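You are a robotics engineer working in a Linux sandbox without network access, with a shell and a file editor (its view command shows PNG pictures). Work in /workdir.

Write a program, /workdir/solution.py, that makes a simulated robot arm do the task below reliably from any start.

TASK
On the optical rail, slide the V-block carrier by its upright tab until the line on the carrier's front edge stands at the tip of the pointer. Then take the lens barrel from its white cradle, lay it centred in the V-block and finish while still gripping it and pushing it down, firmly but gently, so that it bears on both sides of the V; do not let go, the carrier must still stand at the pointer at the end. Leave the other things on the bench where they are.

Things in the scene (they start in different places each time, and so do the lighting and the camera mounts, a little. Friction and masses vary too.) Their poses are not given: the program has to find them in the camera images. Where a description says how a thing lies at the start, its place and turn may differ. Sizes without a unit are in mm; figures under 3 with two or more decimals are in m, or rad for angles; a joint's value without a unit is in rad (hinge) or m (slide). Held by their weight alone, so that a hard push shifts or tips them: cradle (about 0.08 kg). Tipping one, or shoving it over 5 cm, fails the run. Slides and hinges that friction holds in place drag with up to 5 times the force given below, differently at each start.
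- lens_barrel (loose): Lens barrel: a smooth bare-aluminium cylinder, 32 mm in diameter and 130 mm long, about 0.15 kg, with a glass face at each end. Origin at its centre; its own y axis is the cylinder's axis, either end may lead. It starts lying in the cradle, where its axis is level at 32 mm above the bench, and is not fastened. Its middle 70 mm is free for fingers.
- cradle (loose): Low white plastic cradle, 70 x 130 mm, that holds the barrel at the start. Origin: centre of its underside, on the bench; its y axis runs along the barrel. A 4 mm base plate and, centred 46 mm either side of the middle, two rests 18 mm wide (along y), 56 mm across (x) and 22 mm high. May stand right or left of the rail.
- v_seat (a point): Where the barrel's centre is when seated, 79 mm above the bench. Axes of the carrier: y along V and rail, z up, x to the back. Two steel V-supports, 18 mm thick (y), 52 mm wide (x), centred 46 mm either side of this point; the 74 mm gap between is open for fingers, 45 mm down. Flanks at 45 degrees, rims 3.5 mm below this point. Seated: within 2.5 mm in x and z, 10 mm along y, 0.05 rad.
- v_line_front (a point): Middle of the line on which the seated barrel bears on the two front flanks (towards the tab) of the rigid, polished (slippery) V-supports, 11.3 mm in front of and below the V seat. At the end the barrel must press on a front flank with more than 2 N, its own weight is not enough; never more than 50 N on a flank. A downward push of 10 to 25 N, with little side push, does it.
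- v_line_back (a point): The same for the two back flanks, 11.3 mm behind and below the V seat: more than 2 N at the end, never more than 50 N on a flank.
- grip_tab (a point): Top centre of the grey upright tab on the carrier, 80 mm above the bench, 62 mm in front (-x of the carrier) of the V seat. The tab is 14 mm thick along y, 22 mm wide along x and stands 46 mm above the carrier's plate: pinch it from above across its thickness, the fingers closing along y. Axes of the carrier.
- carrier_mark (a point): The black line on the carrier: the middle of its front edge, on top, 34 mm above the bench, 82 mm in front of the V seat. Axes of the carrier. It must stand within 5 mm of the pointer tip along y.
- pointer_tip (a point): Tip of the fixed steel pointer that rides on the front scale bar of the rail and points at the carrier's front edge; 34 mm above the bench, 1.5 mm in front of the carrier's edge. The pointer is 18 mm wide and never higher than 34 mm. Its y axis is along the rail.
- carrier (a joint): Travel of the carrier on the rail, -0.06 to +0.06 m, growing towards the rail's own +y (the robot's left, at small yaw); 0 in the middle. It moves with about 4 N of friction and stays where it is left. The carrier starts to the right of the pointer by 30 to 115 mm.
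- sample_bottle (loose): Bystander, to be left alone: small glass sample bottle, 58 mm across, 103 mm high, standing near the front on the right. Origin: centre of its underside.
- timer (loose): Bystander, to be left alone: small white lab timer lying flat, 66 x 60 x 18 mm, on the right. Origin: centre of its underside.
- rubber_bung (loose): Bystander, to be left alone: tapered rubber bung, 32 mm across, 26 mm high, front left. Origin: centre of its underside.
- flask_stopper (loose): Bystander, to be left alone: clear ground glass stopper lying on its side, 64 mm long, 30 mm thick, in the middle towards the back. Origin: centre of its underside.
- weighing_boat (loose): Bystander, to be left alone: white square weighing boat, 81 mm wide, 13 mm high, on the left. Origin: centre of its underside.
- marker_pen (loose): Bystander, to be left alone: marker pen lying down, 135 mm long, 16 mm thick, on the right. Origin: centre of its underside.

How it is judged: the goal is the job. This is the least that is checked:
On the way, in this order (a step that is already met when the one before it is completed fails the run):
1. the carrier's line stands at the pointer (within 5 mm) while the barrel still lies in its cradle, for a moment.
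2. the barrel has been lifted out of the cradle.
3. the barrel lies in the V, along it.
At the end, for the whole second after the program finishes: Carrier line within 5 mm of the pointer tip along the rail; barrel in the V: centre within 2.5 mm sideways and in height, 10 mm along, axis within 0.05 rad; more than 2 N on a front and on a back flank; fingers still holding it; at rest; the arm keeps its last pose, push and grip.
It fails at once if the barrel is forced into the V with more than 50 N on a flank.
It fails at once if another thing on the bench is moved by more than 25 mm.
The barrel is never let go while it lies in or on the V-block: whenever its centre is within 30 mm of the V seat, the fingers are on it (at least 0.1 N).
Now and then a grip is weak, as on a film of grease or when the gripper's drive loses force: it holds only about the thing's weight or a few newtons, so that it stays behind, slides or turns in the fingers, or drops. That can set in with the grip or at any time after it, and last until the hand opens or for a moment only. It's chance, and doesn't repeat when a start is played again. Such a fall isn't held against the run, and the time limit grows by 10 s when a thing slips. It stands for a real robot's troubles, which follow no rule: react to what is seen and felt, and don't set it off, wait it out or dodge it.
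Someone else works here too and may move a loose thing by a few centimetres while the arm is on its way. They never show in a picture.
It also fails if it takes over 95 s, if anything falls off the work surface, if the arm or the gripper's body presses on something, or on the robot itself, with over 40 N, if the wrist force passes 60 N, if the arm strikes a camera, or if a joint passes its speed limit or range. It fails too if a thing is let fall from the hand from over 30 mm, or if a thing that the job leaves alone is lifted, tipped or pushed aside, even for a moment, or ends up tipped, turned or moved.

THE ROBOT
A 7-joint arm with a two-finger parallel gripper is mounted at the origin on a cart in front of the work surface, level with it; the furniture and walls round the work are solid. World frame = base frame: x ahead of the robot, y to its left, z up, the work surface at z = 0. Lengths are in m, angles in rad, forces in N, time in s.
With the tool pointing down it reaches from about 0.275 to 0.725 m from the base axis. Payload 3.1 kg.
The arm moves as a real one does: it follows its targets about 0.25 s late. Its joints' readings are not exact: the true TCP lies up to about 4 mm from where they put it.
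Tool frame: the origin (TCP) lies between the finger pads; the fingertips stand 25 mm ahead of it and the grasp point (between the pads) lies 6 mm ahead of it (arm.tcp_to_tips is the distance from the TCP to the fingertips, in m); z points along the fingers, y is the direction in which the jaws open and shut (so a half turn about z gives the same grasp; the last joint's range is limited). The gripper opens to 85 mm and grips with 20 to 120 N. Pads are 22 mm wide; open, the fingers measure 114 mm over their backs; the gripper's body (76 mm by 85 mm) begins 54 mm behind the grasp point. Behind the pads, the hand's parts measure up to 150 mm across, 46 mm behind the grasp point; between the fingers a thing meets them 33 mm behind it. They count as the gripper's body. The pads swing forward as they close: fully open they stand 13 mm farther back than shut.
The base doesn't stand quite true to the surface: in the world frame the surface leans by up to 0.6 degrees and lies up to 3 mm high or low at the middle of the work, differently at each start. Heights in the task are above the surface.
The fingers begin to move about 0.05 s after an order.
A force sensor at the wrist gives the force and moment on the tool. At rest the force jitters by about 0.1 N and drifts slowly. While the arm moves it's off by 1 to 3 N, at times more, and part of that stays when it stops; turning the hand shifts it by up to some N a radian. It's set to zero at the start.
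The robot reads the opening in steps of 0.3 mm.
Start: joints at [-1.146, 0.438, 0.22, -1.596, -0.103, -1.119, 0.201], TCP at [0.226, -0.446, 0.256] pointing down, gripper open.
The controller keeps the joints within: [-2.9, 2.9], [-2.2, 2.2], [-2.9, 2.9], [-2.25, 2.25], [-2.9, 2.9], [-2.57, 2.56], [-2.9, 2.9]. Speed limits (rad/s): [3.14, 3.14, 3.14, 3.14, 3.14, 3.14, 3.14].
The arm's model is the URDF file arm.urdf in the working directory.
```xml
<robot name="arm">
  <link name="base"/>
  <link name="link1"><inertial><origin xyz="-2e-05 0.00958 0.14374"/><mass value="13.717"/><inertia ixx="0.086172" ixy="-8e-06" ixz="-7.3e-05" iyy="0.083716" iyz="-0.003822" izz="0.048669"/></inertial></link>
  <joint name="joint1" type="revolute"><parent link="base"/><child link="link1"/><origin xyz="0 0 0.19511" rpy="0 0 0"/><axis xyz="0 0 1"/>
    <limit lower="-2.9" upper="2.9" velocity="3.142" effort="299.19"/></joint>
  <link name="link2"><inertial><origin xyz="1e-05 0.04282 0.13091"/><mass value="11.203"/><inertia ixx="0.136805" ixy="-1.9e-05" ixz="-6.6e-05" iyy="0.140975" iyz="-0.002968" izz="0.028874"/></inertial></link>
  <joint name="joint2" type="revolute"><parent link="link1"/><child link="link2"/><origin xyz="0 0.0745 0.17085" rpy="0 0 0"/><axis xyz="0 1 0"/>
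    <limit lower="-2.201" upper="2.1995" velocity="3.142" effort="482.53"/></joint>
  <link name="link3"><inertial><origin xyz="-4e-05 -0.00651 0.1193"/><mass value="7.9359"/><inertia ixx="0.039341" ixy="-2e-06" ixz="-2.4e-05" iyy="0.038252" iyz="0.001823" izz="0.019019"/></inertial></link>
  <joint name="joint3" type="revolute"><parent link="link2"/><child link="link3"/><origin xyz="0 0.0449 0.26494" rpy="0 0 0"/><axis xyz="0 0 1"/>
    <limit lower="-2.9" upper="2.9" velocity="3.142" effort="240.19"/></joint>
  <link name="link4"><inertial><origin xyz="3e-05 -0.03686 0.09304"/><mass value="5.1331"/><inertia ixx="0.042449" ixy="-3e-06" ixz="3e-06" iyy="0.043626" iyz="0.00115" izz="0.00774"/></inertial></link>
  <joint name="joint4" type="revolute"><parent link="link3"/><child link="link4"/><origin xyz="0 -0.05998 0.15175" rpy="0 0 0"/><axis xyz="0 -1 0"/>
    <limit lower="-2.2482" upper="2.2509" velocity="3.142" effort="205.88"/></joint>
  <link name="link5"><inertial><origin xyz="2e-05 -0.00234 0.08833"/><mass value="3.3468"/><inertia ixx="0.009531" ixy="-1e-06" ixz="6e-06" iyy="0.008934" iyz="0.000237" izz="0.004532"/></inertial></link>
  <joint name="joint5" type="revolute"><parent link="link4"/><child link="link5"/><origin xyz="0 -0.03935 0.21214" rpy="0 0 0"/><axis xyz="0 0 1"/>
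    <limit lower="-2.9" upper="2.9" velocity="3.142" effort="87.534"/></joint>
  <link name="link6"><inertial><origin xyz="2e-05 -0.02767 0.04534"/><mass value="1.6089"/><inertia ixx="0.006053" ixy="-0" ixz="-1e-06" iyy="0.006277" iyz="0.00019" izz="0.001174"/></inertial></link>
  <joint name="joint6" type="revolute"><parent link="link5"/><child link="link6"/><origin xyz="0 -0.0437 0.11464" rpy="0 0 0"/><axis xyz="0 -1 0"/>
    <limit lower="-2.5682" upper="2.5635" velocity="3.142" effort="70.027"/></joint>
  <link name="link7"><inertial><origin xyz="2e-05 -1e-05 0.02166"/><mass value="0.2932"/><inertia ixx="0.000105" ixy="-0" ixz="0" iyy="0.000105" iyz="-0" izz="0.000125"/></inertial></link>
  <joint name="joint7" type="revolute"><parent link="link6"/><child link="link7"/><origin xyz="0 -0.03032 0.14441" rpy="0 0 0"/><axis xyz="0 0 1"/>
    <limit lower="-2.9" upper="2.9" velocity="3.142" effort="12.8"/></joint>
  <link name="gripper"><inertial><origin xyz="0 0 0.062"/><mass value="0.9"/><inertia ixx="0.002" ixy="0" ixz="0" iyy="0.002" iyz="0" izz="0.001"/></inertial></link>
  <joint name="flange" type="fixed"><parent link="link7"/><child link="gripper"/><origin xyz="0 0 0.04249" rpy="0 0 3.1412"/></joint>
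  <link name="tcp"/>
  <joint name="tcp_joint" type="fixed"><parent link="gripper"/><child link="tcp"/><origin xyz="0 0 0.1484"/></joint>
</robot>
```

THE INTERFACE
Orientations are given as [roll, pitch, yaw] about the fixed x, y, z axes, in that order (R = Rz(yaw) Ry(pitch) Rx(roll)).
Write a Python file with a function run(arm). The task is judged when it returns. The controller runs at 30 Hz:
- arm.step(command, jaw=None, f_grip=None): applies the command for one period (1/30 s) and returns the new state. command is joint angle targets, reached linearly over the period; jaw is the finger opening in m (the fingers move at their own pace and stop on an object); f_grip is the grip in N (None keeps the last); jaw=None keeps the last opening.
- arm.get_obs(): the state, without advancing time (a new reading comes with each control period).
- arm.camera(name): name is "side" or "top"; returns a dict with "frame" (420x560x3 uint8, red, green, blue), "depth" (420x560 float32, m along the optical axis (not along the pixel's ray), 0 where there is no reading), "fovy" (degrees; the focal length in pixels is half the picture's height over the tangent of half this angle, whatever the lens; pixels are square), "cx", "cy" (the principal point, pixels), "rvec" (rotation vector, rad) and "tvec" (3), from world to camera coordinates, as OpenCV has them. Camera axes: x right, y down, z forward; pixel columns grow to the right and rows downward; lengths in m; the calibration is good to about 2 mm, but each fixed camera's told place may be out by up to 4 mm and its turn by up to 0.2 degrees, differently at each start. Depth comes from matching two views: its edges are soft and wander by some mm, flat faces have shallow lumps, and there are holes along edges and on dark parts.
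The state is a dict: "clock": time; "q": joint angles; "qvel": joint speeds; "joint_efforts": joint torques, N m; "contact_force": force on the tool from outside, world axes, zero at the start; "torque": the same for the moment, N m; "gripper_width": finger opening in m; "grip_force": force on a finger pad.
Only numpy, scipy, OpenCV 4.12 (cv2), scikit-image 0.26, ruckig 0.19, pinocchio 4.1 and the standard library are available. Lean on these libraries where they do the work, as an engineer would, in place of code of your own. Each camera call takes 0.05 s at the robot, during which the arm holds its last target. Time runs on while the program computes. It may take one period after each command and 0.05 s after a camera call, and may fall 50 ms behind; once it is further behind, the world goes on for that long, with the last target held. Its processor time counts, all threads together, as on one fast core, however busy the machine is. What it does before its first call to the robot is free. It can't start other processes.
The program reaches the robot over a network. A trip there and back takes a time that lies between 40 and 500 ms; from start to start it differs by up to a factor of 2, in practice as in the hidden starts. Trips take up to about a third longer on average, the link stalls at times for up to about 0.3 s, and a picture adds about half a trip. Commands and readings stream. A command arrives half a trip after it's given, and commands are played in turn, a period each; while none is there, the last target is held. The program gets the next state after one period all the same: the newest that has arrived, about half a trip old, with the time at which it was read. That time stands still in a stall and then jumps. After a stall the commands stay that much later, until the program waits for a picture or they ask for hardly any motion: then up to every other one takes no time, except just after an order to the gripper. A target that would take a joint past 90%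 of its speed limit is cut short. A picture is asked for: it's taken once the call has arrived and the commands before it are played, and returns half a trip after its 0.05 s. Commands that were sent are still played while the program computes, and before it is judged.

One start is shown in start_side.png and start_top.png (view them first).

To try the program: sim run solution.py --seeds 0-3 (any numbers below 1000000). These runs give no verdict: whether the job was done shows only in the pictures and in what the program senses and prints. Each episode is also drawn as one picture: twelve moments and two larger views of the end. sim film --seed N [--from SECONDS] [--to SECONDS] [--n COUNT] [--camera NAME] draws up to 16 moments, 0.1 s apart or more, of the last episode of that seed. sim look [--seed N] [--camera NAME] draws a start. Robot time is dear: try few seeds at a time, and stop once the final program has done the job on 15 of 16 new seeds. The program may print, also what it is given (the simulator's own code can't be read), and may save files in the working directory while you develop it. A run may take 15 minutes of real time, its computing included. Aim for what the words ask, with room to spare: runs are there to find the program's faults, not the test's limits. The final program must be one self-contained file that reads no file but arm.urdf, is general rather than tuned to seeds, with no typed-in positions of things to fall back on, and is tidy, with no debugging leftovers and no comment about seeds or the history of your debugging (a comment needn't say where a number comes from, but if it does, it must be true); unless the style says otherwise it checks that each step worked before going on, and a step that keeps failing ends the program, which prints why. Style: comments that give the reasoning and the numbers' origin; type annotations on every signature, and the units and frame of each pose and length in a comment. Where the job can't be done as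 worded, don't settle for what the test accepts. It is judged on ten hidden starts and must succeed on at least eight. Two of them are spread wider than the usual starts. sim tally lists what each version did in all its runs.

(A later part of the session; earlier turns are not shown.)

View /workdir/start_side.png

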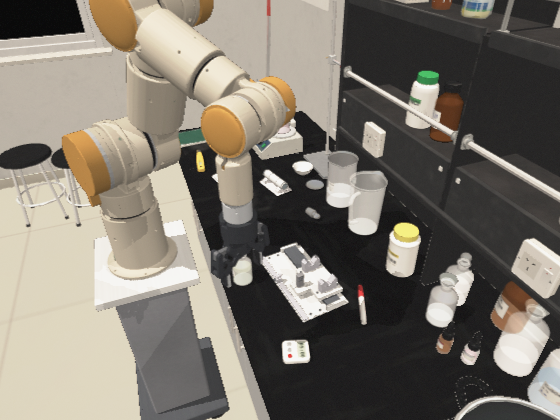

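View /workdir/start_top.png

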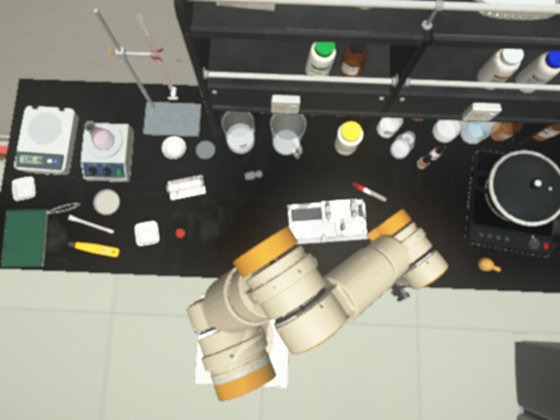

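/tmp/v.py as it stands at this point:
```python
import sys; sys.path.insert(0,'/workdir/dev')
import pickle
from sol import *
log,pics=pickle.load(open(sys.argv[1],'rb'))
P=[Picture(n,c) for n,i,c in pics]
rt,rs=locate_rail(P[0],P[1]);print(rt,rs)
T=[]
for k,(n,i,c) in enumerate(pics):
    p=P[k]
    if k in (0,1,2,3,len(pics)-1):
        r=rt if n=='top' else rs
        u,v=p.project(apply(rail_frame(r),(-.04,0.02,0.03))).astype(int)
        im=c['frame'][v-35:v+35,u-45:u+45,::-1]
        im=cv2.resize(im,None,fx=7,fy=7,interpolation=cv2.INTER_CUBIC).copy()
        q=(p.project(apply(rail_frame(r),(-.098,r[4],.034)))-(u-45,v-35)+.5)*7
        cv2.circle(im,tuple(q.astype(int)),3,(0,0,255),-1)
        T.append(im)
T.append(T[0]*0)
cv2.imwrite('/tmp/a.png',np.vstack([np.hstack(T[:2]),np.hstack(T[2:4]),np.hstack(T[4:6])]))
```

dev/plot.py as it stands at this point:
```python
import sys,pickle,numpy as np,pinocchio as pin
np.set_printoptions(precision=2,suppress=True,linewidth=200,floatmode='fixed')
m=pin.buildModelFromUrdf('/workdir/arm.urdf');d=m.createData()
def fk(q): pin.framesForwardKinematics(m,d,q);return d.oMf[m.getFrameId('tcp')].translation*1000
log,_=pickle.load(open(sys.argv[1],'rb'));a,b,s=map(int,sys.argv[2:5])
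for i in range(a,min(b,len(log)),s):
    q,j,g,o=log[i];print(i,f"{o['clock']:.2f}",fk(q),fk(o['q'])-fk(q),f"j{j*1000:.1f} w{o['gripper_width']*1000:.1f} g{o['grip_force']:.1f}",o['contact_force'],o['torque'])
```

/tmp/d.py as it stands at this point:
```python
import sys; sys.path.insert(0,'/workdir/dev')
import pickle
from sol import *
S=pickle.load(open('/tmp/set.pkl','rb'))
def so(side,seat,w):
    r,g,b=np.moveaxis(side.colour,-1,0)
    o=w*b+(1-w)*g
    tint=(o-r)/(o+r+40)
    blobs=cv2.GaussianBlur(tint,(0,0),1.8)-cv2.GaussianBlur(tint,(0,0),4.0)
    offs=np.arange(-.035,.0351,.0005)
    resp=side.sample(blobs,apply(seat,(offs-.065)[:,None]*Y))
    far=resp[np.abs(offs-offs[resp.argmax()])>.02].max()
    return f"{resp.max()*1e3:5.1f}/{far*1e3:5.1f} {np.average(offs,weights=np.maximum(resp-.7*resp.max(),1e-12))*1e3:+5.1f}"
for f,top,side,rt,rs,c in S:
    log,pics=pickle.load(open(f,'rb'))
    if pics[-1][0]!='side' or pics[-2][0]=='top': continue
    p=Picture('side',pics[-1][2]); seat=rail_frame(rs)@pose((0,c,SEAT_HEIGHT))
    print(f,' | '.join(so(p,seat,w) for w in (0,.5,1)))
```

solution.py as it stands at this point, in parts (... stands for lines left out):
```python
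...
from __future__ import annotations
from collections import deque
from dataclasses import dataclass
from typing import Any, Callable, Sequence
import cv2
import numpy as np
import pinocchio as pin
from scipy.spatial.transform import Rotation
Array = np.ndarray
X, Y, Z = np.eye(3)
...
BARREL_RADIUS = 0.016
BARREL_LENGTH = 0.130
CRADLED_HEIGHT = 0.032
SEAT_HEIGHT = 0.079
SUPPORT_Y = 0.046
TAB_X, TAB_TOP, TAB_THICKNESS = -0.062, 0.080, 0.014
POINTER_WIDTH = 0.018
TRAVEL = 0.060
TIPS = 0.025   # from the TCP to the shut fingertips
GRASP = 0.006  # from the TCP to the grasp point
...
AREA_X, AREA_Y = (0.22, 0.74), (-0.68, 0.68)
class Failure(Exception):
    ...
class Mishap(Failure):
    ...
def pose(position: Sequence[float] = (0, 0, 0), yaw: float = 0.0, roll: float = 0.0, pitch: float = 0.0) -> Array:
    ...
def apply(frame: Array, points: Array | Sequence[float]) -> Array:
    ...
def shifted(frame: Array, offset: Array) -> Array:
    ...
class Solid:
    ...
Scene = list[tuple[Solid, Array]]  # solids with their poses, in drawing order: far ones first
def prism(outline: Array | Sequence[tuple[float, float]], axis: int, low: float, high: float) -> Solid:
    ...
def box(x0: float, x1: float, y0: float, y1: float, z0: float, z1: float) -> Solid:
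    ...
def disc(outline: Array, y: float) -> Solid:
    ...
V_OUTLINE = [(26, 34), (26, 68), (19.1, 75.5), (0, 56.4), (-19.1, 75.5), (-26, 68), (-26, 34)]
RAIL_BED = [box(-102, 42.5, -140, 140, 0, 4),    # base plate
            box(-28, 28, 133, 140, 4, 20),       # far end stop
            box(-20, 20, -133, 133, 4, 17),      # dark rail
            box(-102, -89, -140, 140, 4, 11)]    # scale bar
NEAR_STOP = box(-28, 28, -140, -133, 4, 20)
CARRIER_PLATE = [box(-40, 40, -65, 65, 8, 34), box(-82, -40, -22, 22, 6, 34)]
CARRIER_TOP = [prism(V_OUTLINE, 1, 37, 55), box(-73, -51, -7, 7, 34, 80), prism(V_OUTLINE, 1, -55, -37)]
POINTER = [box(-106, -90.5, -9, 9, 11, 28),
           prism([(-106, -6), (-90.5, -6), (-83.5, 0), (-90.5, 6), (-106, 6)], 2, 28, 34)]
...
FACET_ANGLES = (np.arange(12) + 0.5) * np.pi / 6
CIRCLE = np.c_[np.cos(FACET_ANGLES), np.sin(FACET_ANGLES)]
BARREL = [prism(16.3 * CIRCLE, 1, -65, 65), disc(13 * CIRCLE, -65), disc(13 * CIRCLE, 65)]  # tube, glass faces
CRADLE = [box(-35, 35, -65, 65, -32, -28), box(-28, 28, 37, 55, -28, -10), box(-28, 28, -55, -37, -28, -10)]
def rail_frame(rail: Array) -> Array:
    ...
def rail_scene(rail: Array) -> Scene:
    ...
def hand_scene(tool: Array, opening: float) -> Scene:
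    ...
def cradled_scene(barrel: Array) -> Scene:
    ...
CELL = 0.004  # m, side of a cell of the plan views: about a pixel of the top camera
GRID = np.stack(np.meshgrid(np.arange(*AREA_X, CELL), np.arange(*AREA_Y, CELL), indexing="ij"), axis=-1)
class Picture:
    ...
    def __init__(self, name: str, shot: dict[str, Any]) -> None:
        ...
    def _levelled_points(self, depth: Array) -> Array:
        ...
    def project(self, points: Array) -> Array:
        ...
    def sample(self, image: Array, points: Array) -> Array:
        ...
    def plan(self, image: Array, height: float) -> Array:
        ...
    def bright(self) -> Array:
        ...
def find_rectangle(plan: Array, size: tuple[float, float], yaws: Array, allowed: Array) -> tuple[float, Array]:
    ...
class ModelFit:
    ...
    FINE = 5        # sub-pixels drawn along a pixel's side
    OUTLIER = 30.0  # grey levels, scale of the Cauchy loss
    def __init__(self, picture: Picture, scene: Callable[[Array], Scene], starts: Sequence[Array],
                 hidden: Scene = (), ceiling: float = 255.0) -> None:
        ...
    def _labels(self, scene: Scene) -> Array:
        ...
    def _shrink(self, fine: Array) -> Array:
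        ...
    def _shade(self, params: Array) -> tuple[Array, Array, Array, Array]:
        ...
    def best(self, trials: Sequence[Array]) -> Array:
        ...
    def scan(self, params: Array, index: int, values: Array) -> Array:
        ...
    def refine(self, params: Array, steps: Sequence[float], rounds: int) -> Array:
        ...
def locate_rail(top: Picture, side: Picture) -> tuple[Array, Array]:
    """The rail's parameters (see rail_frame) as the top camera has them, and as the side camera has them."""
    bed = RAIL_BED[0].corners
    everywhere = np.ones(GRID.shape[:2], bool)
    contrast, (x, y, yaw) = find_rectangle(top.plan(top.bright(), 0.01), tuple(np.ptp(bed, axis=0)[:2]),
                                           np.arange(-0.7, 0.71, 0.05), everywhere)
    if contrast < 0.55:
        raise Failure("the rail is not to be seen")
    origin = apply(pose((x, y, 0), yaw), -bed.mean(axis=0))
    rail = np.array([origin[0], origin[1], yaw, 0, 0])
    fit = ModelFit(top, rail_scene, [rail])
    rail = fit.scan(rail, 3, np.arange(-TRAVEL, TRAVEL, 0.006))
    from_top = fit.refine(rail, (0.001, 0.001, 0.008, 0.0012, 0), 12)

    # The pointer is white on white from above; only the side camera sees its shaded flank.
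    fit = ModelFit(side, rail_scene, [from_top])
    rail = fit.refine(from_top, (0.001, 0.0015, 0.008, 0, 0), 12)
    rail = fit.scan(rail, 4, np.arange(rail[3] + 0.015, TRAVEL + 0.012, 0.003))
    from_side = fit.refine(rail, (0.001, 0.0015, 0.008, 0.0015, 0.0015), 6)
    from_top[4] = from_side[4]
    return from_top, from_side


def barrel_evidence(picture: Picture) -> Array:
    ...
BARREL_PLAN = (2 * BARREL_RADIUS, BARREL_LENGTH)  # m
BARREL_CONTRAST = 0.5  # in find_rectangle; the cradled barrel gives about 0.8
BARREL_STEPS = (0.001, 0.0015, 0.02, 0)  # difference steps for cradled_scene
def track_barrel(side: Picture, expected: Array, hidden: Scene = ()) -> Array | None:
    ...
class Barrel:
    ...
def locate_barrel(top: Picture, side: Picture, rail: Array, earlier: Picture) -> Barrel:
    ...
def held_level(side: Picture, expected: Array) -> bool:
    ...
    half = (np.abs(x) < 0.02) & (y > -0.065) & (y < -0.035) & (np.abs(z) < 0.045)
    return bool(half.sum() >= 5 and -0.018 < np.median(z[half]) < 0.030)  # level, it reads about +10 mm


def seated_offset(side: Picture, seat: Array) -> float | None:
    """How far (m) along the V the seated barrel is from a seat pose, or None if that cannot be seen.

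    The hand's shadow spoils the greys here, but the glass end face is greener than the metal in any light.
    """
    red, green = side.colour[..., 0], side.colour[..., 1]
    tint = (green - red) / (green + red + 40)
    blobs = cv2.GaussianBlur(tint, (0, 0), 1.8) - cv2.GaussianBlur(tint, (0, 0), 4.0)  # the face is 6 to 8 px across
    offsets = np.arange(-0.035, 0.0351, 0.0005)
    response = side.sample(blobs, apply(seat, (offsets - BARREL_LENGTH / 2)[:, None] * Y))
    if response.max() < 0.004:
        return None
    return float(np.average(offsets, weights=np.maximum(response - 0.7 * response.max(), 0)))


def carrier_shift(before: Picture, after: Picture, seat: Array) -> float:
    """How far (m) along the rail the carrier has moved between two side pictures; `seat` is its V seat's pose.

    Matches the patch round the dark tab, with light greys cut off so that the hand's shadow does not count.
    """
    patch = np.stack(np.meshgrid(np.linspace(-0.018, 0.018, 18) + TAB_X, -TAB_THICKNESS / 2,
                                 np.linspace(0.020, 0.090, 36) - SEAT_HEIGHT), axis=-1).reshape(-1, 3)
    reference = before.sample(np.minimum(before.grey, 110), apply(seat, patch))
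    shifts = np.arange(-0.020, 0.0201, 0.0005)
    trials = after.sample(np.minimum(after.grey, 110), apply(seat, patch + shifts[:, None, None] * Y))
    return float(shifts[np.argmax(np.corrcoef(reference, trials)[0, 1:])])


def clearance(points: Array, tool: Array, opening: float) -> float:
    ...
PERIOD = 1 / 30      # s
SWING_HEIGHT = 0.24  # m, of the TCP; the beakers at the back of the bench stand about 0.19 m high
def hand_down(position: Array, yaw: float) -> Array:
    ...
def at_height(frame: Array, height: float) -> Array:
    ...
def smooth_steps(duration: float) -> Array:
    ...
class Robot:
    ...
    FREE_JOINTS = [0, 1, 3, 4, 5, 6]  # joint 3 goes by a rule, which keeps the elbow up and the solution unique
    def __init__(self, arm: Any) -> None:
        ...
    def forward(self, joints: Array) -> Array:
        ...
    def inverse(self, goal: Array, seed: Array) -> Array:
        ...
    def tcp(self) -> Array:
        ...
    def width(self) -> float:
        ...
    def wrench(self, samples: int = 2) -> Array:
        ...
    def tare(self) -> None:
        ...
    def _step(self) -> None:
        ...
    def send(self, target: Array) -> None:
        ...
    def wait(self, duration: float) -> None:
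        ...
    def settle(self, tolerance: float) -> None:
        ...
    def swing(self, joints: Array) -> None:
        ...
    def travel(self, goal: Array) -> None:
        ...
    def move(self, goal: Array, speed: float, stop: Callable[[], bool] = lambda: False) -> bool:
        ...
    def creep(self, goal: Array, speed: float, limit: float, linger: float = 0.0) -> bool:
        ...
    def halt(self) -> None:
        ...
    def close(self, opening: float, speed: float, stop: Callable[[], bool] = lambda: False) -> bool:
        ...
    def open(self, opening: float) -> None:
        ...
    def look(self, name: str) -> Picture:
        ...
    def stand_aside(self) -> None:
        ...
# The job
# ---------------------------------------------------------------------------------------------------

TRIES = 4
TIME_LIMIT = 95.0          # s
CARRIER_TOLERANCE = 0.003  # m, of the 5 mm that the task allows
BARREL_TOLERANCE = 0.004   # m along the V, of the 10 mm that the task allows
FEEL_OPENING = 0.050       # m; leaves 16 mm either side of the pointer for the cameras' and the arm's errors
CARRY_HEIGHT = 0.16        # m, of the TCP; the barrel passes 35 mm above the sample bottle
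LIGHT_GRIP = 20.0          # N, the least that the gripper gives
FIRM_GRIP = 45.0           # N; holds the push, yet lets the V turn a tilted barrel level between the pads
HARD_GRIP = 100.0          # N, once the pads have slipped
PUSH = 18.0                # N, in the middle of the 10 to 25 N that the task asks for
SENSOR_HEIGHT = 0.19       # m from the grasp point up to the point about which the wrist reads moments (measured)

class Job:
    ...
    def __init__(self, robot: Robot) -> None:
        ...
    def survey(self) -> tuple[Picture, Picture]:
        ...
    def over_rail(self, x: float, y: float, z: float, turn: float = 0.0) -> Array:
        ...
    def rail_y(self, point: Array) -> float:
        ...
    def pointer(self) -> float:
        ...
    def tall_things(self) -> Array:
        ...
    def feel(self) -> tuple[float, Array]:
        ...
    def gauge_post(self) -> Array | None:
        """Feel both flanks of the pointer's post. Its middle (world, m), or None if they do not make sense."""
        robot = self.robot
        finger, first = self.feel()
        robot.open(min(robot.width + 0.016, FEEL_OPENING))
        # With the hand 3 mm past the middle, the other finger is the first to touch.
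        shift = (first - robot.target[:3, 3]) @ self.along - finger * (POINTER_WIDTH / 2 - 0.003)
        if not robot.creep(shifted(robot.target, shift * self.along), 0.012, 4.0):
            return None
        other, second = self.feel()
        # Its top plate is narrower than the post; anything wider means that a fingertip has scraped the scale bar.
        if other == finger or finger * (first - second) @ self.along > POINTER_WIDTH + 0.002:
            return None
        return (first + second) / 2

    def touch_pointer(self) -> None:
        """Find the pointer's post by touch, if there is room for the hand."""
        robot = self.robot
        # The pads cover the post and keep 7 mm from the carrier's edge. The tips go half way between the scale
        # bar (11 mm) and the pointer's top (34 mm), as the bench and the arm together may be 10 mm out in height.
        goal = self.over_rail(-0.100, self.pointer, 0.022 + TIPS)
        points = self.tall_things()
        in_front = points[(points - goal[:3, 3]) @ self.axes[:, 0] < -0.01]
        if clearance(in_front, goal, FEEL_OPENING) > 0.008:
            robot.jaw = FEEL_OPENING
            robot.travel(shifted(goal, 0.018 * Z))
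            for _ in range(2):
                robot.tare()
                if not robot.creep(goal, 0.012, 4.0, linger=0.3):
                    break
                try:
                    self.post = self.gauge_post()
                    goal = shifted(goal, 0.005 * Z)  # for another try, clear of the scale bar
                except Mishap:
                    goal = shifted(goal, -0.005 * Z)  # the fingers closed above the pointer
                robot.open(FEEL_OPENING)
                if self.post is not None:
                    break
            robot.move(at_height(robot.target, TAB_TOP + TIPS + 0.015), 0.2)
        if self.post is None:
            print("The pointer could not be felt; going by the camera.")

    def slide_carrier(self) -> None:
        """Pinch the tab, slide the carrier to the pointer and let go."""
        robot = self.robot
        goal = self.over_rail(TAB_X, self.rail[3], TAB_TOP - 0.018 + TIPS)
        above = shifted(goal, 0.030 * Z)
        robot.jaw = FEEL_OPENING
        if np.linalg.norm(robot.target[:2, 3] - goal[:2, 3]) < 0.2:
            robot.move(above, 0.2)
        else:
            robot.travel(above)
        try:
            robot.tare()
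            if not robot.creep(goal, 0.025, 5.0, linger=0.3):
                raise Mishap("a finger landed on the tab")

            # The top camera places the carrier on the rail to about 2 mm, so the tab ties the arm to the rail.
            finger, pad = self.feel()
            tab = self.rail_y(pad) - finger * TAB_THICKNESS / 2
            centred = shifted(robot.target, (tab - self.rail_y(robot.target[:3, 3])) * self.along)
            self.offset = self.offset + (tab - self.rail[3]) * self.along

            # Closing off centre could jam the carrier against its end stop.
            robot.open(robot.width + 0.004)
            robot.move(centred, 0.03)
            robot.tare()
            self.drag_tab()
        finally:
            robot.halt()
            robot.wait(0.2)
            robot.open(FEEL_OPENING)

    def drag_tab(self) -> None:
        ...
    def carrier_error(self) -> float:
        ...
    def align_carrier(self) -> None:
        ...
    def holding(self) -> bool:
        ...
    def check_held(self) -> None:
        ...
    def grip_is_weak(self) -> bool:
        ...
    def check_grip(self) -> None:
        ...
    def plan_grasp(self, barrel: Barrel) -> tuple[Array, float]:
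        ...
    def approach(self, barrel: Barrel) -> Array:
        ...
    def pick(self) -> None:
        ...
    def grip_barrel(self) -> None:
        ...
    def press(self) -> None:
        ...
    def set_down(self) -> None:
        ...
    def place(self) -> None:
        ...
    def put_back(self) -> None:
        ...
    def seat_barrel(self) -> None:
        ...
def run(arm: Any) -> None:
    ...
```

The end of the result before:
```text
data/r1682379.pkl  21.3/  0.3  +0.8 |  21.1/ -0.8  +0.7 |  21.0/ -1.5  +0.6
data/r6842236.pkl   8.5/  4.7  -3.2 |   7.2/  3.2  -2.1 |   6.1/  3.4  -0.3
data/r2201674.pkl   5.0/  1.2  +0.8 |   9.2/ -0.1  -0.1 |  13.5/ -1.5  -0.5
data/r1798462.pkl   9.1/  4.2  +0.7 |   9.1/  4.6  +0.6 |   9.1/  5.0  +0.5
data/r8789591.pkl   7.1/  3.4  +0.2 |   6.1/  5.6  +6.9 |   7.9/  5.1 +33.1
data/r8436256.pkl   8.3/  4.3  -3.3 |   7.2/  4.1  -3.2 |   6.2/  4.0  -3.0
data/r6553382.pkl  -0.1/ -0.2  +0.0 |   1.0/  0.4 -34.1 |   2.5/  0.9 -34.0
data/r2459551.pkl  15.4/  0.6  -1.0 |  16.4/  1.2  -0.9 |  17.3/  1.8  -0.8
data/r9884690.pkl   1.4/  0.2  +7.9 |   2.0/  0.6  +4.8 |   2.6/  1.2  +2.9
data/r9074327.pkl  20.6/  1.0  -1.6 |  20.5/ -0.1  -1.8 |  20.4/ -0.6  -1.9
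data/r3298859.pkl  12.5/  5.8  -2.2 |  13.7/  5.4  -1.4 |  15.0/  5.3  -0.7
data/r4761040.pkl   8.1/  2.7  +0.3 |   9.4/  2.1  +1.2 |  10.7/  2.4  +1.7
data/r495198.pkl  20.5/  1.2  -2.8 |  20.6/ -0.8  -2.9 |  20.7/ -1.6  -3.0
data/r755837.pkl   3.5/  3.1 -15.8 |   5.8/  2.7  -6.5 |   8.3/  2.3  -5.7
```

```bash
cd /workdir/dev; python - <<'E'
def rep(a,b):
    global s
    assert s.count(a)==1,a
    s=s.replace(a,b)
s=open('p1_vision.py').read()
a=s.index("    The hand's shadow spoils the greys here");b=s.index("def carrier_shift")
s=s[:a]+'''    The hand's shadow spoils the greys here, but the glass end face is less red than the metal. Whether that shows
    best against green or against blue depends on the light, so the clearer of the two peaks is taken.
    """
    offsets = np.arange(-0.035, 0.0351, 0.0005)
    face = apply(seat, (offsets - BARREL_LENGTH / 2)[:, None] * Y)
    red, green, blue = np.moveaxis(side.colour, -1, 0)
    best, found = 0.003, None  # the least by which a peak must top all others
    for other in (green, blue):
        tint = (other - red) / (other + red + 40)
        blobs = cv2.GaussianBlur(tint, (0, 0), 1.8) - cv2.GaussianBlur(tint, (0, 0), 4.0)  # the face spans 6 to 8 px
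        response = side.sample(blobs, face)
        near = np.abs(offsets - offsets[response.argmax()]) < 0.020
        lead = response.max() - max(response[~near].max(), 0.001)
        if lead > best:
            best = lead
            found = float(np.average(offsets, weights=near * np.maximum(response - 0.7 * response.max(), 0)))
    return found


'''+s[b:]
rep('''    # The pointer is white on white from above; only the side camera sees its shaded flank.
''','''    # The pointer is white on white from above; only the side camera sees its shaded flank. A shadow that falls
    # towards that camera merges with the flank, and can put the pointer some 15 mm too far to the right.
''')
open('p1_vision.py','w').write(s)

s=open('p3_task.py').read()
rep('''FEEL_OPENING = 0.050       # m; leaves 16 mm either side of the pointer for the cameras' and the arm's errors
''','''POINTER_OPENING = 0.068    # m; leaves 25 mm either side of the pointer for the cameras' and the arm's errors
CLEAR_OPENING = 0.050      # m; leaves 18 mm either side of the tab and 9 mm of the barrel
''')
rep('''        robot.open(min(robot.width + 0.016, FEEL_OPENING))
''','''        robot.open(robot.width + 0.016)
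''')
a=s.index("        # The pads cover the post and keep 7 mm");b=s.index("    def slide_carrier")
s=s[:a]+'''        # The pads cover the post and keep 10 mm from the carrier's edge. They start 5 mm to the left, as shadows
        # only ever put the pointer too far right. The shut tips go half way between the scale bar (11 mm) and
        # the pointer's top (34 mm), as the bench and the arm together may be 10 mm out in height.
        goal = self.over_rail(-0.103, self.pointer + 0.005, 0.022 + TIPS)
        points = self.tall_things()
        in_front = points[(points - goal[:3, 3]) @ self.axes[:, 0] < -0.007]
        if clearance(in_front, goal, POINTER_OPENING) < 0.006:
            print("There is no room to feel the pointer; going by the camera, which is less sure.")
            return
        robot.jaw = POINTER_OPENING
        robot.travel(shifted(goal, 0.016 * Z))
        for _ in range(TRIES):
            robot.tare()
            if not robot.creep(goal, 0.012, 4.0, linger=0.3):
                # A finger is on the carrier's edge or on a pointer that stands further left; this step mends both.
                goal = shifted(goal, self.axes @ (-0.003, 0.012, 0))
                robot.move(at_height(robot.target, goal[2, 3] + 0.016), 0.05)
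                robot.move(shifted(goal, 0.016 * Z), 0.05)
                continue
            try:
                self.post = self.gauge_post()
                goal = shifted(goal, 0.005 * Z)  # for another try, clear of the scale bar
            except Mishap:
                goal = shifted(goal, -0.005 * Z)  # the fingers closed above the pointer
            robot.open(POINTER_OPENING if self.post is None else CLEAR_OPENING)
            if self.post is not None:
                robot.move(at_height(robot.target, TAB_TOP + TIPS + 0.015), 0.2)
                return
        raise Failure("the pointer could not be found by touch")

'''+s[b:]
s=s.replace('FEEL_OPENING','CLEAR_OPENING')
open('p3_task.py','w').write(s)
E
cat p1_vision.py p2_robot.py p3_task.py > sol.py; cp sol.py ../solution.py; awk 'length>120' sol.py; cd ..
cat > /tmp/d.py <<'E'
import sys; sys.path.insert(0,'/workdir/dev')
import pickle
from sol import *
S=pickle.load(open('/tmp/set.pkl','rb'))
for f,top,side,rt,rs,c in S:
    log,pics=pickle.load(open(f,'rb'))
    if pics[-1][0]!='side' or pics[-2][0]=='top': continue
    p=Picture('side',pics[-1][2]); seat=rail_frame(rs)@pose((0,c,SEAT_HEIGHT))
    print(f,[None if (o:=seated_offset(p,seat@pose((0,d,0)))) is None else round((o+d)*1e3,1) for d in (0,-.015,.015)])
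E
OMP_NUM_THREADS=1 python /tmp/d.py
```

```text
data/r1682379.pkl [0.8, 0.6, 0.8]
data/r6842236.pkl [-3.2, -3.2, -3.2]
data/r2201674.pkl [-0.5, -0.5, -0.5]
data/r1798462.pkl [0.7, 0.7, 0.7]
data/r8789591.pkl [0.2, 0.2, 41.6]
data/r8436256.pkl [-3.3, -3.3, -3.3]
data/r6553382.pkl [None, None, 48.8]
data/r2459551.pkl [-0.8, -0.8, -0.8]
data/r9884690.pkl [None, None, None]
data/r9074327.pkl [-1.6, -1.9, -1.6]
data/r3298859.pkl [-0.7, -0.7, -0.7]
data/r4761040.pkl [1.7, 1.7, 1.7]
data/r495198.pkl [-3.0, -3.0, -3.0]
data/r755837.pkl [-5.7, -5.7, -5.7]
```

```bash
cd /workdir/dev; python - <<'E'
def rep(a,b):
    global s
    assert s.count(a)==1,a
    s=s.replace(a,b)
s=open('p1_vision.py').read()
rep('''        near = np.abs(offsets - offsets[response.argmax()]) < 0.020
        lead = response.max() - max(response[~near].max(), 0.001)
        if lead > best:
''','''        peak = offsets[response.argmax()]
        near = np.abs(offsets - peak) < 0.020
        lead = response.max() - max(response[~near].max(), 0.001)
        if lead > best and abs(peak) < 0.030:  # at the end of the range it is the flank of some other blob
''')
open('p1_vision.py','w').write(s)
E
cat p1_vision.py p2_robot.py p3_task.py > sol.py; cp sol.py ../solution.py; awk 'length>120' sol.py
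(cat sol.py rec.py; cat <<'E'
_lr=locate_rail
def locate_rail(t,s):
    a,b=_lr(t,s); a[4]-=0.019; return a,b
E
) > f_ptr.py; cat sol.py rec.py > x.py; cd ..; sim run dev/x.py --seeds 110; sim run dev/f_ptr.py --seeds 110
```

```text
seed 110: ran (59.18 s, 1.02 s of it while the program computed)
  peaks (forces smoothed over 0.04 s; joint_speed as a share of its limit): {'wrist_N': 17.16, 'joint_speed': 0.54}
  printed:
    The carrier stands -0.7 mm from the pointer (+6.8 mm by the cameras alone).
    The barrel lies -4.9 mm off; lifting it to centre it.
    The barrel lies +0.0 mm from the middle of the V-block.
    Done: pushing down with 18.5 N and sideways with -2.6 N.
    data/r8681527.pkl
seed 110 drawn, picture: /workdir/pics/film_42_110.png
1 run
seed 110: ran (61.84 s, 1.01 s of it while the program computed)
  peaks (forces smoothed over 0.04 s; joint_speed as a share of its limit): {'wrist_N': 17.98, 'joint_speed': 0.54}
  printed:
    The carrier stands -0.7 mm from the pointer (+25.7 mm by the cameras alone).
    The barrel lies -6.4 mm off; lifting it to centre it.
    The barrel lies +0.3 mm from the middle of the V-block.
    Done: pushing down with 19.7 N and sideways with -3.4 N.
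    data/r7842911.pkl
seed 110 drawn, picture: /workdir/pics/film_43_110.png
1 run
```

```bash
cd /workdir; OMP_NUM_THREADS=1 python /tmp/v.py data/r8681527.pkl; python dev/plot.py data/r8681527.pkl 230 620 6 | cut -c1-130;  python dev/plot.py data/r7842911.pkl 180 420 6 | cut -c1-130
```

View /tmp/a.png

```text
[ 0.52581155  0.21768884 -0.00063138 -0.04186915  0.01813657] [ 0.53138601  0.21505915 -0.00181373 -0.04220291  0.01813657]
230 8.49 [425.71 239.85  47.00] [-0.08  0.18  0.28] j68.0 w68.1 g0.0 [ 0.60  5.08 -0.11] [-0.14  0.05  0.08]
236 8.69 [425.71 239.85  47.00] [-0.03  0.21  0.09] j66.2 w68.1 g0.0 [0.69 4.77 0.06] [-0.16  0.04  0.08]
242 8.89 [425.71 239.85  47.00] [-0.05  0.20  0.02] j62.6 w65.2 g0.0 [ 0.76  4.69 -0.20] [-0.15  0.04  0.09]
248 9.08 [425.71 239.85  47.00] [-0.06  0.20 -0.01] j59.0 w61.4 g0.0 [ 0.97  4.75 -0.22] [-0.17  0.05  0.09]
254 9.29 [425.71 239.85  47.00] [ 0.04 -0.08  0.02] j55.4 w58.0 g0.0 [ 0.78  4.96 -0.08] [-0.15  0.04  0.09]
260 9.48 [425.71 239.85  47.00] [ 0.04 -0.09  0.02] j51.8 w54.3 g0.0 [ 0.65  5.05 -0.21] [-0.16  0.05  0.10]
266 9.69 [425.71 239.85  47.00] [ 0.05 -0.12  0.02] j48.2 w50.5 g0.0 [0.82 5.19 0.07] [-0.15  0.05  0.08]
272 9.89 [425.71 239.85  47.00] [ 0.05 -0.12  0.02] j44.6 w47.1 g0.0 [0.83 5.07 0.16] [-0.17  0.05  0.07]
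278 10.09 [425.71 239.85  47.00] [ 0.05 -0.11  0.02] j41.0 w43.4 g0.0 [ 0.99  5.07 -0.16] [-0.16  0.06  0.08]
284 10.28 [425.71 239.85  47.00] [ 0.05 -0.11  0.02] j37.4 w39.9 g0.0 [0.86 5.14 0.16] [-0.14  0.04  0.09]
290 10.49 [425.71 239.85  47.00] [0.20 1.08 0.11] j54.0 w36.4 g2.1 [-1.78  9.50  2.86] [0.82 0.57 0.15]
296 10.68 [425.71 239.85  47.00] [0.29 0.18 0.11] j54.0 w53.7 g0.0 [0.68 5.08 0.38] [-0.12  0.08  0.09]
302 10.88 [425.71 242.20  47.00] [ 0.27 -2.32  0.02] j54.0 w54.0 g0.0 [ 0.59  4.87 -0.39] [-0.14  0.05  0.09]
308 11.09 [425.72 244.54  47.00] [ 0.27 -4.95 -0.21] j54.0 w54.0 g0.0 [1.04 4.86 0.26] [-0.17  0.04  0.09]
314 11.28 [425.72 246.89  47.00] [ 0.15 -7.19 -0.85] j54.0 w54.0 g0.0 [ 1.08  4.66 -0.18] [-0.20  0.04  0.06]
320 11.38 [425.72 248.45  47.00] [ 0.58 -6.62 -0.39] j54.0 w54.0 g0.0 [ 0.77  5.39 -0.36] [-0.14  0.05  0.09]
326 11.68 [425.72 250.40  47.00] [ 0.44 -3.92  0.00] j54.0 w54.0 g0.0 [ 0.70  4.65 -0.27] [-0.15  0.05  0.08]
332 11.88 [425.72 252.75  47.00] [ 0.24 -4.57  0.02] j54.0 w54.0 g0.0 [ 0.80  4.71 -0.24] [-0.17  0.05  0.09]
338 12.08 [425.72 253.14  47.00] [ 0.16 -2.74  0.02] j54.0 w54.0 g0.0 [0.79 4.73 0.36] [-0.15  0.04  0.08]
344 12.28 [425.72 253.14  47.00] [ 0.10 -0.81  0.01] j54.0 w54.0 g0.0 [0.87 4.80 0.02] [-0.15  0.04  0.08]
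350 12.48 [425.72 253.14  47.00] [ 0.08 -0.39  0.02] j53.4 w54.0 g0.0 [ 0.78  4.94 -0.14] [-0.15  0.03  0.09]
356 12.69 [425.72 253.14  47.00] [ 0.10 -0.29  0.03] j49.8 w52.4 g0.0 [ 0.81  4.65 -0.05] [-0.15  0.04  0.09]
362 12.88 [425.72 253.14  47.00] [ 0.09 -0.26  0.03] j46.2 w48.9 g0.0 [ 0.75  4.99 -0.11] [-0.16  0.03  0.08]
368 13.08 [425.72 253.14  47.00] [ 0.09 -0.23  0.03] j42.6 w45.2 g0.0 [ 0.60  4.78 -0.13] [-0.16  0.05  0.09]
374 13.29 [425.72 253.14  47.00] [ 0.09 -0.23  0.03] j39.0 w41.5 g0.0 [0.66 4.82 0.12] [-0.16  0.05  0.08]
380 13.49 [425.72 253.14  47.00] [ 0.09 -0.23  0.02] j35.4 w37.8 g0.0 [0.67 4.69 0.06] [-0.15  0.04  0.09]
386 13.68 [425.72 253.14  47.00] [ 0.09 -0.23  0.03] j31.8 w34.3 g0.0 [0.92 4.88 0.08] [-0.15  0.05  0.09]
392 13.88 [425.72 253.14  47.00] [-0.01  0.05 -0.01] j28.2 w30.9 g0.0 [ 0.47  4.94 -0.12] [-0.16  0.04  0.10]
398 14.08 [425.72 253.14  47.00] [-0.04  0.13 -0.01] j24.6 w27.1 g0.0 [ 0.91  4.81 -0.08] [-0.14  0.05  0.08]
404 14.29 [425.72 253.14  47.00] [-0.04  0.10 -0.01] j22.8 w23.9 g0.0 [ 0.59  4.66 -0.34] [-0.16  0.04  0.07]
410 14.49 [425.72 253.14  47.00] [-0.05 -0.40  0.04] j50.0 w22.9 g1.3 [2.22 2.06 0.43] [-0.70 -0.27  0.09]
416 14.69 [425.72 253.14  47.00] [-0.14 -0.51  0.01] j50.0 w24.2 g0.0 [ 0.36  4.96 -0.00] [-0.15  0.09  0.08]
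422 14.88 [425.72 253.14  47.07] [-0.55  0.10 -0.14] j50.0 w49.7 g0.0 [ 0.42  4.84 -0.23] [-0.15  0.07  0.09]
428 15.08 [425.72 253.14  62.32] [ -0.46   0.17 -15.31] j50.0 w50.0 g0.0 [0.58 5.17 0.02] [-0.15  0.05  0.08]
434 15.29 [425.72 253.14  99.19] [ -1.09  -0.17 -52.21] j50.0 w50.0 g0.0 [ 0.76  5.19 -0.04] [-0.14  0.03  0.06]
440 15.49 [425.72 253.14 119.46] [ -1.73  -1.31 -57.05] j50.0 w50.0 g0.0 [ 0.73  4.43 -0.50] [-0.15  0.03  0.09]
446 15.69 [427.02 250.65 119.90] [ -0.86   2.55 -24.78] j50.0 w50.0 g0.0 [0.44 4.30 0.93] [-0.16  0.04  0.09]
452 15.88 [438.72 228.28 119.05] [-12.40  25.23  -5.37] j50.0 w50.0 g0.0 [0.26 5.35 0.34] [-0.16  0.04  0.09]
458 16.09 [456.40 194.47 117.75] [-28.95  54.68   0.09] j50.0 w50.0 g0.0 [ 0.43  5.41 -0.89] [-0.09  0.08  0.08]
464 16.29 [466.09 175.94 117.04] [-24.81  47.45   1.18] j50.0 w50.0 g0.0 [-0.39  5.22 -0.41] [-0.14  0.05  0.08]
470 16.49 [466.67 174.82 117.00] [-9.26 19.70  2.40] j50.0 w50.0 g0.0 [1.09 4.63 0.68] [-0.21  0.03  0.09]
476 16.68 [466.67 174.82 117.00] [-1.80  5.29  1.97] j50.0 w50.0 g0.0 [1.63 4.46 0.72] [-0.20  0.04  0.09]
482 16.88 [466.67 174.82 117.00] [-0.82  1.87  0.43] j50.0 w50.0 g0.0 [0.70 4.96 0.24] [-0.17  0.04  0.10]
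488 17.09 [466.67 174.82 117.00] [-0.51  0.99  0.07] j50.0 w50.0 g0.0 [0.53 4.90 0.31] [-0.16  0.03  0.09]
494 17.28 [466.67 174.82 117.00] [-0.25  0.47 -0.01] j50.0 w50.0 g0.0 [ 0.64  4.76 -0.24] [-0.16  0.04  0.07]
500 17.49 [466.67 174.82 113.67] [-0.09  0.22  3.32] j50.0 w50.0 g0.0 [1.08 4.73 0.26] [-0.15  0.04  0.09]
506 17.68 [466.67 174.82 108.67] [-0.28 -0.19  7.39] j50.0 w50.0 g0.0 [ 0.78  4.99 -0.03] [-0.16  0.04  0.08]
512 17.88 [466.67 174.82 103.67] [1.58 0.71 8.78] j50.0 w50.0 g0.0 [1.11 4.86 0.04] [-0.14  0.01  0.08]
518 18.09 [466.67 174.82  98.67] [0.37 0.24 8.05] j50.0 w50.0 g0.0 [0.67 4.82 0.07] [-0.15  0.05  0.07]
524 18.29 [466.67 174.82  93.67] [0.19 0.20 7.97] j50.0 w50.0 g0.0 [0.65 4.84 0.47] [-0.18  0.05  0.08]
530 18.48 [466.67 174.82  88.67] [0.08 0.17 8.12] j50.0 w50.0 g0.0 [0.41 4.87 0.12] [-0.17  0.04  0.09]
536 18.69 [466.67 174.82  87.00] [0.03 0.17 4.55] j50.0 w50.0 g0.0 [ 0.96  5.13 -0.15] [-0.16  0.04  0.09]
542 18.89 [466.67 174.82  87.00] [-0.15  0.10  0.97] j50.0 w50.0 g0.0 [ 0.78  4.91 -0.42] [-0.16  0.05  0.08]
548 19.08 [466.67 174.82  87.00] [0.04 0.19 0.32] j50.0 w50.0 g0.0 [ 0.85  4.78 -0.13] [-0.14  0.05  0.07]
554 19.29 [466.67 174.82  87.00] [0.02 0.19 0.10] j46.4 w48.9 g0.0 [ 0.64  4.90 -0.20] [-0.16  0.05  0.08]
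560 19.49 [466.67 174.82  87.00] [-0.01  0.18  0.02] j44.0 w46.0 g0.0 [ 0.70  4.87 -0.02] [-0.16  0.04  0.08]
566 19.68 [466.67 174.82  87.00] [-0.02  0.17 -0.01] j40.4 w43.9 g0.0 [ 0.87  4.74 -0.20] [-0.15  0.04  0.09]
572 19.89 [466.67 174.82  87.00] [-0.03  0.17 -0.01] j36.8 w39.9 g0.0 [ 0.76  4.83 -0.13] [-0.15  0.03  0.09]
578 20.09 [466.67 174.82  87.00] [-0.03  0.17 -0.02] j33.2 w36.4 g0.0 [ 0.90  4.77 -0.15] [-0.16  0.03  0.08]
584 20.29 [466.67 174.82  87.00] [ 0.04 -0.17  0.02] j29.6 w32.7 g0.0 [ 0.56  4.67 -0.22] [-0.16  0.04  0.08]
590 20.49 [466.67 174.82  87.00] [0.05 0.22 0.04] j26.0 w29.3 g0.9 [0.10 7.84 1.16] [0.33 0.23 0.10]
596 20.68 [466.67 174.82  87.00] [0.18 1.34 0.15] j33.3 w26.6 g0.4 [-0.21  8.75 -0.03] [0.27 0.22 0.07]
602 20.89 [466.67 176.47  87.00] [ 0.28 -2.12 -0.01] j33.3 w33.2 g0.0 [ 0.91  4.42 -0.31] [-0.16  0.04  0.08]
608 21.09 [466.68 181.72  87.00] [ 0.35 -7.53  0.03] j33.3 w33.2 g0.0 [0.89 4.14 0.08] [-0.19  0.03  0.09]
614 21.29 [466.68 182.68  87.00] [-0.31 -8.27 -0.94] j33.3 w33.2 g0.0 [0.99 4.34 0.31] [-0.19  0.04  0.08]
180 6.82 [425.70 220.85  61.80] [-0.09  0.44  1.30] j68.0 w68.1 g0.0 [ 0.75  4.72 -0.01] [-0.16  0.05  0.10]
186 7.01 [425.70 220.85  59.40] [-0.05  0.48  3.25] j68.0 w68.1 g0.0 [0.84 4.94 0.01] [-0.16  0.05  0.08]
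192 7.22 [425.70 220.85  57.00] [-0.21  0.45  3.60] j68.0 w68.1 g0.0 [0.78 4.51 0.14] [-0.15  0.05  0.08]
198 7.42 [425.70 220.85  54.60] [-0.24  0.52  3.70] j68.0 w68.1 g0.0 [ 0.69  4.89 -0.13] [-0.15  0.06  0.09]
204 7.61 [425.70 220.85  52.20] [-0.26  0.58  3.84] j68.0 w68.1 g0.0 [0.41 4.70 0.20] [-0.15  0.03  0.08]
210 7.82 [425.70 220.85  49.80] [-0.12  0.69  4.01] j68.0 w68.1 g4.1 [-1.13  4.54  8.00] [0.05 0.43 0.16]
216 8.02 [425.58 221.54  57.62] [-0.01  0.54 -6.08] j68.0 w68.1 g0.9 [1.48 6.87 1.17] [ 0.26 -0.09  0.07]
222 8.21 [425.58 221.54  63.00] [ -0.17   0.47 -11.26] j68.0 w68.1 g1.8 [ 4.40  8.68 -1.87] [ 0.56 -0.58  0.01]
228 8.42 [424.52 225.70  63.00] [-1.80 -6.71 -5.66] j68.0 w68.1 g0.0 [ 0.58  4.87 -0.62] [-0.18  0.05  0.09]
234 8.62 [422.78 232.59  63.00] [  2.45 -11.45  -1.50] j68.0 w68.1 g0.0 [ 0.96  4.92 -0.18] [-0.15  0.03  0.09]
240 8.82 [422.71 232.86  63.00] [ 1.38 -4.72 -0.25] j68.0 w68.1 g0.0 [ 0.45  4.72 -0.13] [-0.15  0.04  0.09]
246 9.01 [422.71 232.86  63.00] [ 0.38 -0.84  0.24] j68.0 w68.1 g0.0 [ 0.73  4.91 -0.04] [-0.15  0.05  0.08]
252 9.22 [422.71 232.86  63.00] [ 0.34 -0.30  0.44] j68.0 w68.1 g0.0 [ 1.03  4.91 -0.01] [-0.17  0.05  0.09]
258 9.42 [422.71 232.86  60.60] [ 0.33 -0.12  2.86] j68.0 w68.1 g0.0 [0.78 4.86 0.01] [-0.17  0.05  0.09]
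264 9.62 [422.71 232.86  58.20] [ 0.30 -0.09  5.26] j68.0 w68.1 g0.0 [ 0.81  5.15 -0.01] [-0.17  0.05  0.09]
270 9.82 [422.71 232.86  55.80] [0.45 0.38 4.91] j68.0 w68.1 g0.0 [ 1.09  5.31 -0.28] [-0.16  0.04  0.09]
276 10.02 [422.71 232.86  53.40] [1.29 0.89 4.55] j68.0 w68.1 g0.0 [ 0.82  4.75 -0.14] [-0.15  0.05  0.07]
282 10.22 [422.71 232.86  51.00] [0.39 0.31 4.04] j68.0 w68.1 g0.0 [1.03 4.61 0.01] [-0.16  0.04  0.09]
288 10.41 [422.71 232.86  48.60] [0.13 0.23 4.00] j68.0 w68.1 g0.0 [0.76 4.76 0.22] [-0.15  0.04  0.08]
294 10.61 [422.71 232.86  47.00] [-0.03  0.21  3.14] j68.0 w68.1 g0.0 [0.45 4.91 0.18] [-0.16  0.04  0.08]
300 10.82 [422.71 232.86  47.00] [-0.20  0.20  0.84] j68.0 w68.1 g0.0 [ 0.86  4.93 -0.22] [-0.14  0.06  0.08]
306 11.01 [422.71 232.86  47.00] [-0.13  0.26  0.24] j68.0 w68.1 g0.0 [ 0.83  4.74 -0.23] [-0.14  0.05  0.09]
312 11.21 [422.71 232.86  47.00] [-0.13  0.27  0.10] j65.6 w68.1 g0.0 [0.92 4.99 0.03] [-0.15  0.04  0.09]
318 11.38 [422.71 232.86  47.00] [-0.14  0.26  0.05] j62.0 w65.2 g0.0 [ 0.94  4.94 -0.21] [-0.15  0.06  0.09]
324 11.61 [422.71 232.86  47.00] [-0.16  0.26  0.02] j60.8 w62.5 g0.0 [ 0.79  4.81 -0.07] [-0.16  0.05  0.07]
330 11.82 [422.71 232.86  47.00] [-0.16  0.26  0.02] j57.2 w61.4 g0.0 [ 1.06  4.80 -0.07] [-0.16  0.04  0.07]
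336 12.02 [422.71 232.86  47.00] [-0.16  0.25  0.01] j53.6 w58.0 g0.0 [0.90 5.03 0.06] [-0.16  0.05  0.07]
342 12.20 [422.71 232.86  47.00] [-0.16  0.26  0.01] j50.0 w54.5 g0.0 [0.73 4.77 0.02] [-0.16  0.05  0.08]
348 12.41 [422.71 232.86  47.00] [-0.08  0.89  0.09] j67.3 w50.8 g1.2 [-0.42  6.76  2.17] [0.42 0.18 0.09]
354 12.61 [422.71 232.86  47.00] [0.23 2.42 0.21] j67.3 w47.3 g4.6 [-3.69 13.92  7.49] [1.95 0.97 0.24]
360 12.81 [422.71 233.25  47.00] [ 0.18 -0.06 -0.05] j67.3 w67.3 g0.0 [ 1.17  4.78 -0.06] [-0.13  0.05  0.08]
366 13.01 [422.71 235.63  47.00] [ 0.26 -2.84 -0.06] j67.3 w67.3 g0.0 [ 0.84  4.60 -0.10] [-0.18  0.04  0.08]
372 13.22 [422.71 238.02  47.00] [ 0.27 -5.18 -0.07] j67.3 w67.3 g0.0 [1.02 4.63 0.28] [-0.16  0.05  0.09]
378 13.40 [422.71 240.40  47.00] [-0.21 -7.73 -0.88] j67.3 w67.3 g0.0 [ 0.54  4.57 -0.47] [-0.16  0.06  0.08]
384 13.62 [422.71 242.78  47.00] [ 0.64 -6.33 -0.16] j67.3 w67.3 g0.0 [ 0.73  5.36 -0.12] [-0.16  0.04  0.09]
390 13.81 [422.72 245.16  47.00] [ 0.43 -5.62 -0.01] j67.3 w67.3 g0.0 [ 0.80  4.73 -0.06] [-0.15  0.04  0.08]
396 14.01 [422.72 247.54  47.00] [ 0.19 -5.29 -0.00] j67.3 w67.3 g0.0 [ 0.97  4.94 -0.24] [-0.15  0.04  0.09]
402 14.13 [422.72 249.53  47.00] [ 0.12 -5.72  0.00] j67.3 w67.3 g0.0 [ 0.85  4.71 -0.74] [-0.15  0.04  0.08]
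408 14.42 [422.72 251.11  47.00] [ 0.06 -3.90  0.00] j67.3 w67.3 g0.0 [ 0.54  4.43 -0.33] [-0.15  0.04  0.09]
414 14.62 [422.72 253.10  47.00] [ 0.03 -3.83 -0.00] j67.3 w67.3 g0.0 [ 1.06  4.69 -0.19] [-0.15  0.04  0.08]
```

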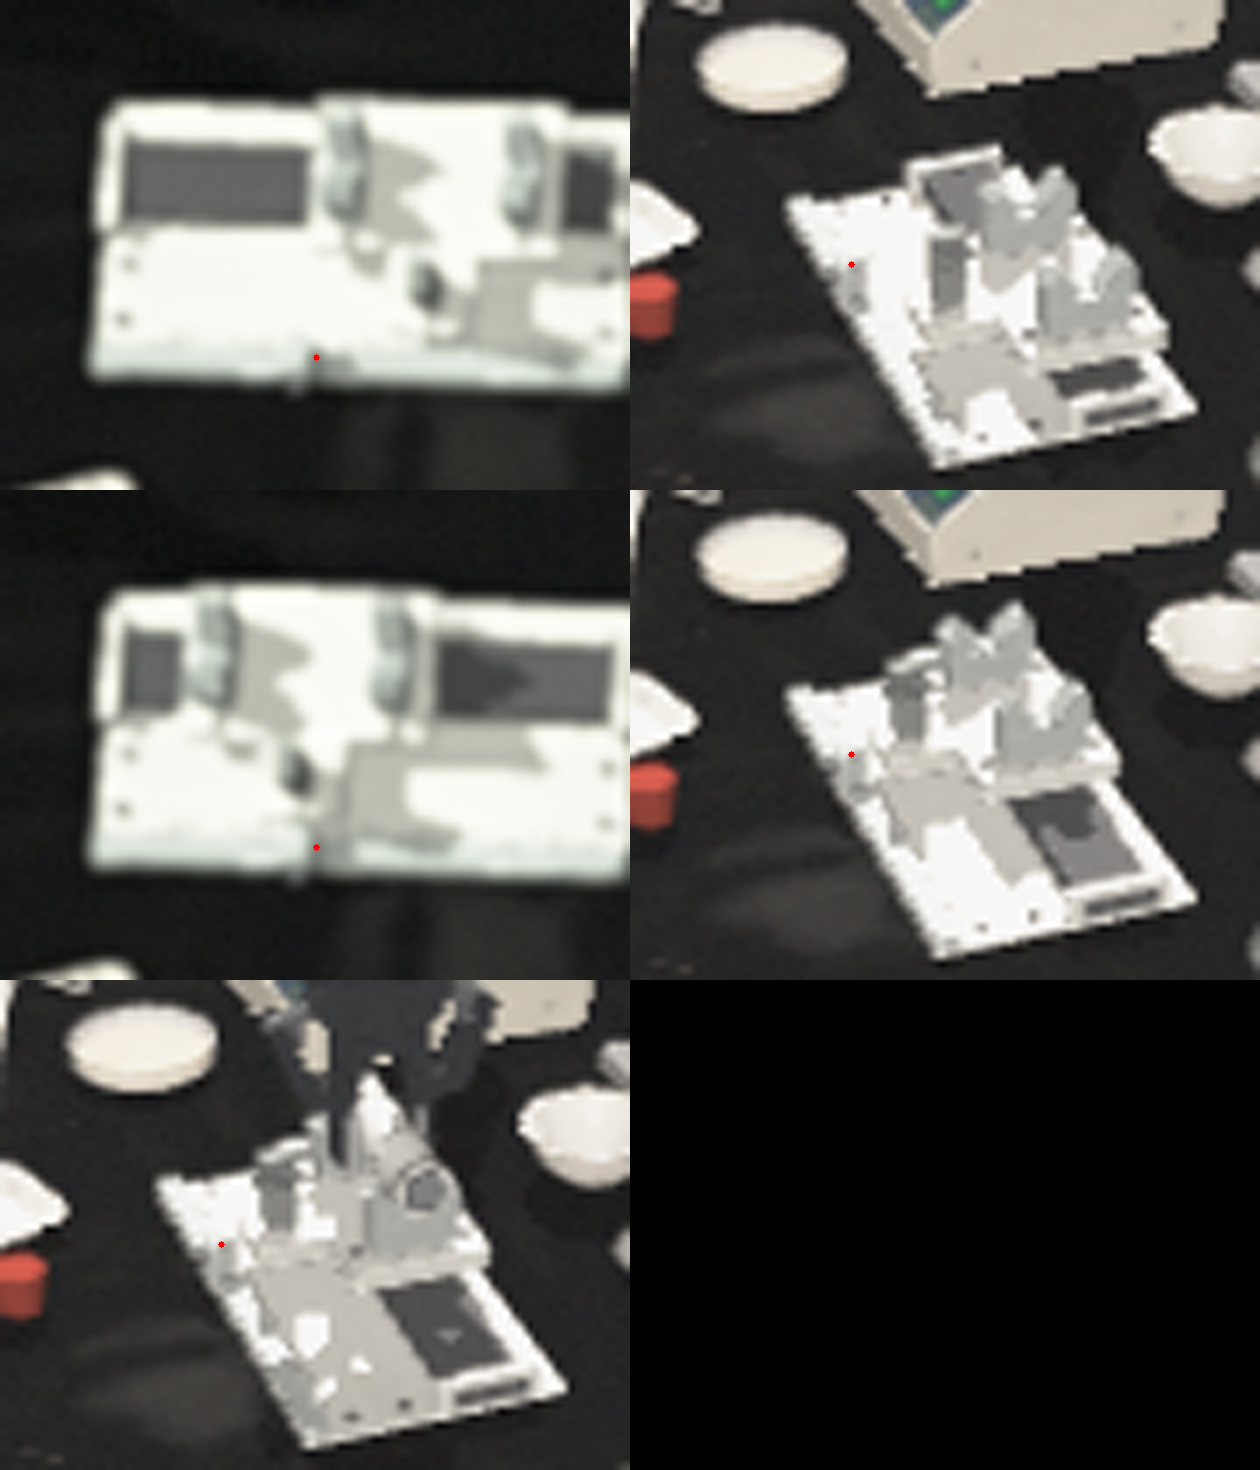

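```bash
cd /workdir/dev; sed -i 's/and can put the pointer some 15 mm too far to the right\./and can put the pointer 7 mm or more too far to the right./' p1_vision.py
cat p1_vision.py p2_robot.py p3_task.py > sol.py; cp sol.py ../solution.py; awk 'length>120' sol.py
(cat sol.py rec.py; cat <<'E'
_D=np.array([0.028,-0.025,0.2,0])
_lb=locate_barrel;_tb=track_barrel
def locate_barrel(*a):
    b=_lb(*a); print('true',b.centre,b.yaw); return Barrel(b.centre+np.r_[_D[:2],0],b.yaw+_D[2],b.cradled)
def track_barrel(s,e,h=()):
    r=_tb(s,e,h); print('track',r)
    return r if len(h) else r+_D
E
) > f_mv.py; cd ..; sim run dev/f_mv.py --seeds 104
```

```text
seed 104: ran (65.87 s, 1.13 s of it while the program computed)
  peaks (forces smoothed over 0.04 s; joint_speed as a share of its limit): {'wrist_N': 28.23, 'joint_speed': 0.46}
  printed:
    The carrier stands -0.5 mm from the pointer (+1.8 mm by the cameras alone).
    true [0.52262819 0.10181337 0.032     ] -0.2295050608395232
    track [ 0.52538182  0.10180903 -0.22554175  0.00438888]
    track [ 0.52342356  0.0953825  -0.22520652  0.00438888]
    The barrel has been moved by 35 mm.
    track [ 0.52506149  0.10139045 -0.233496    0.00438888]
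    The barrel lies +8.1 mm off; lifting it to centre it.
    The barrel lies +0.1 mm from the middle of the V-block.
    Done: pushing down with 18.8 N and sideways with -0.1 N.
    data/r9791004.pkl
seed 104 drawn, picture: /workdir/pics/film_44_104.png
1 run
```

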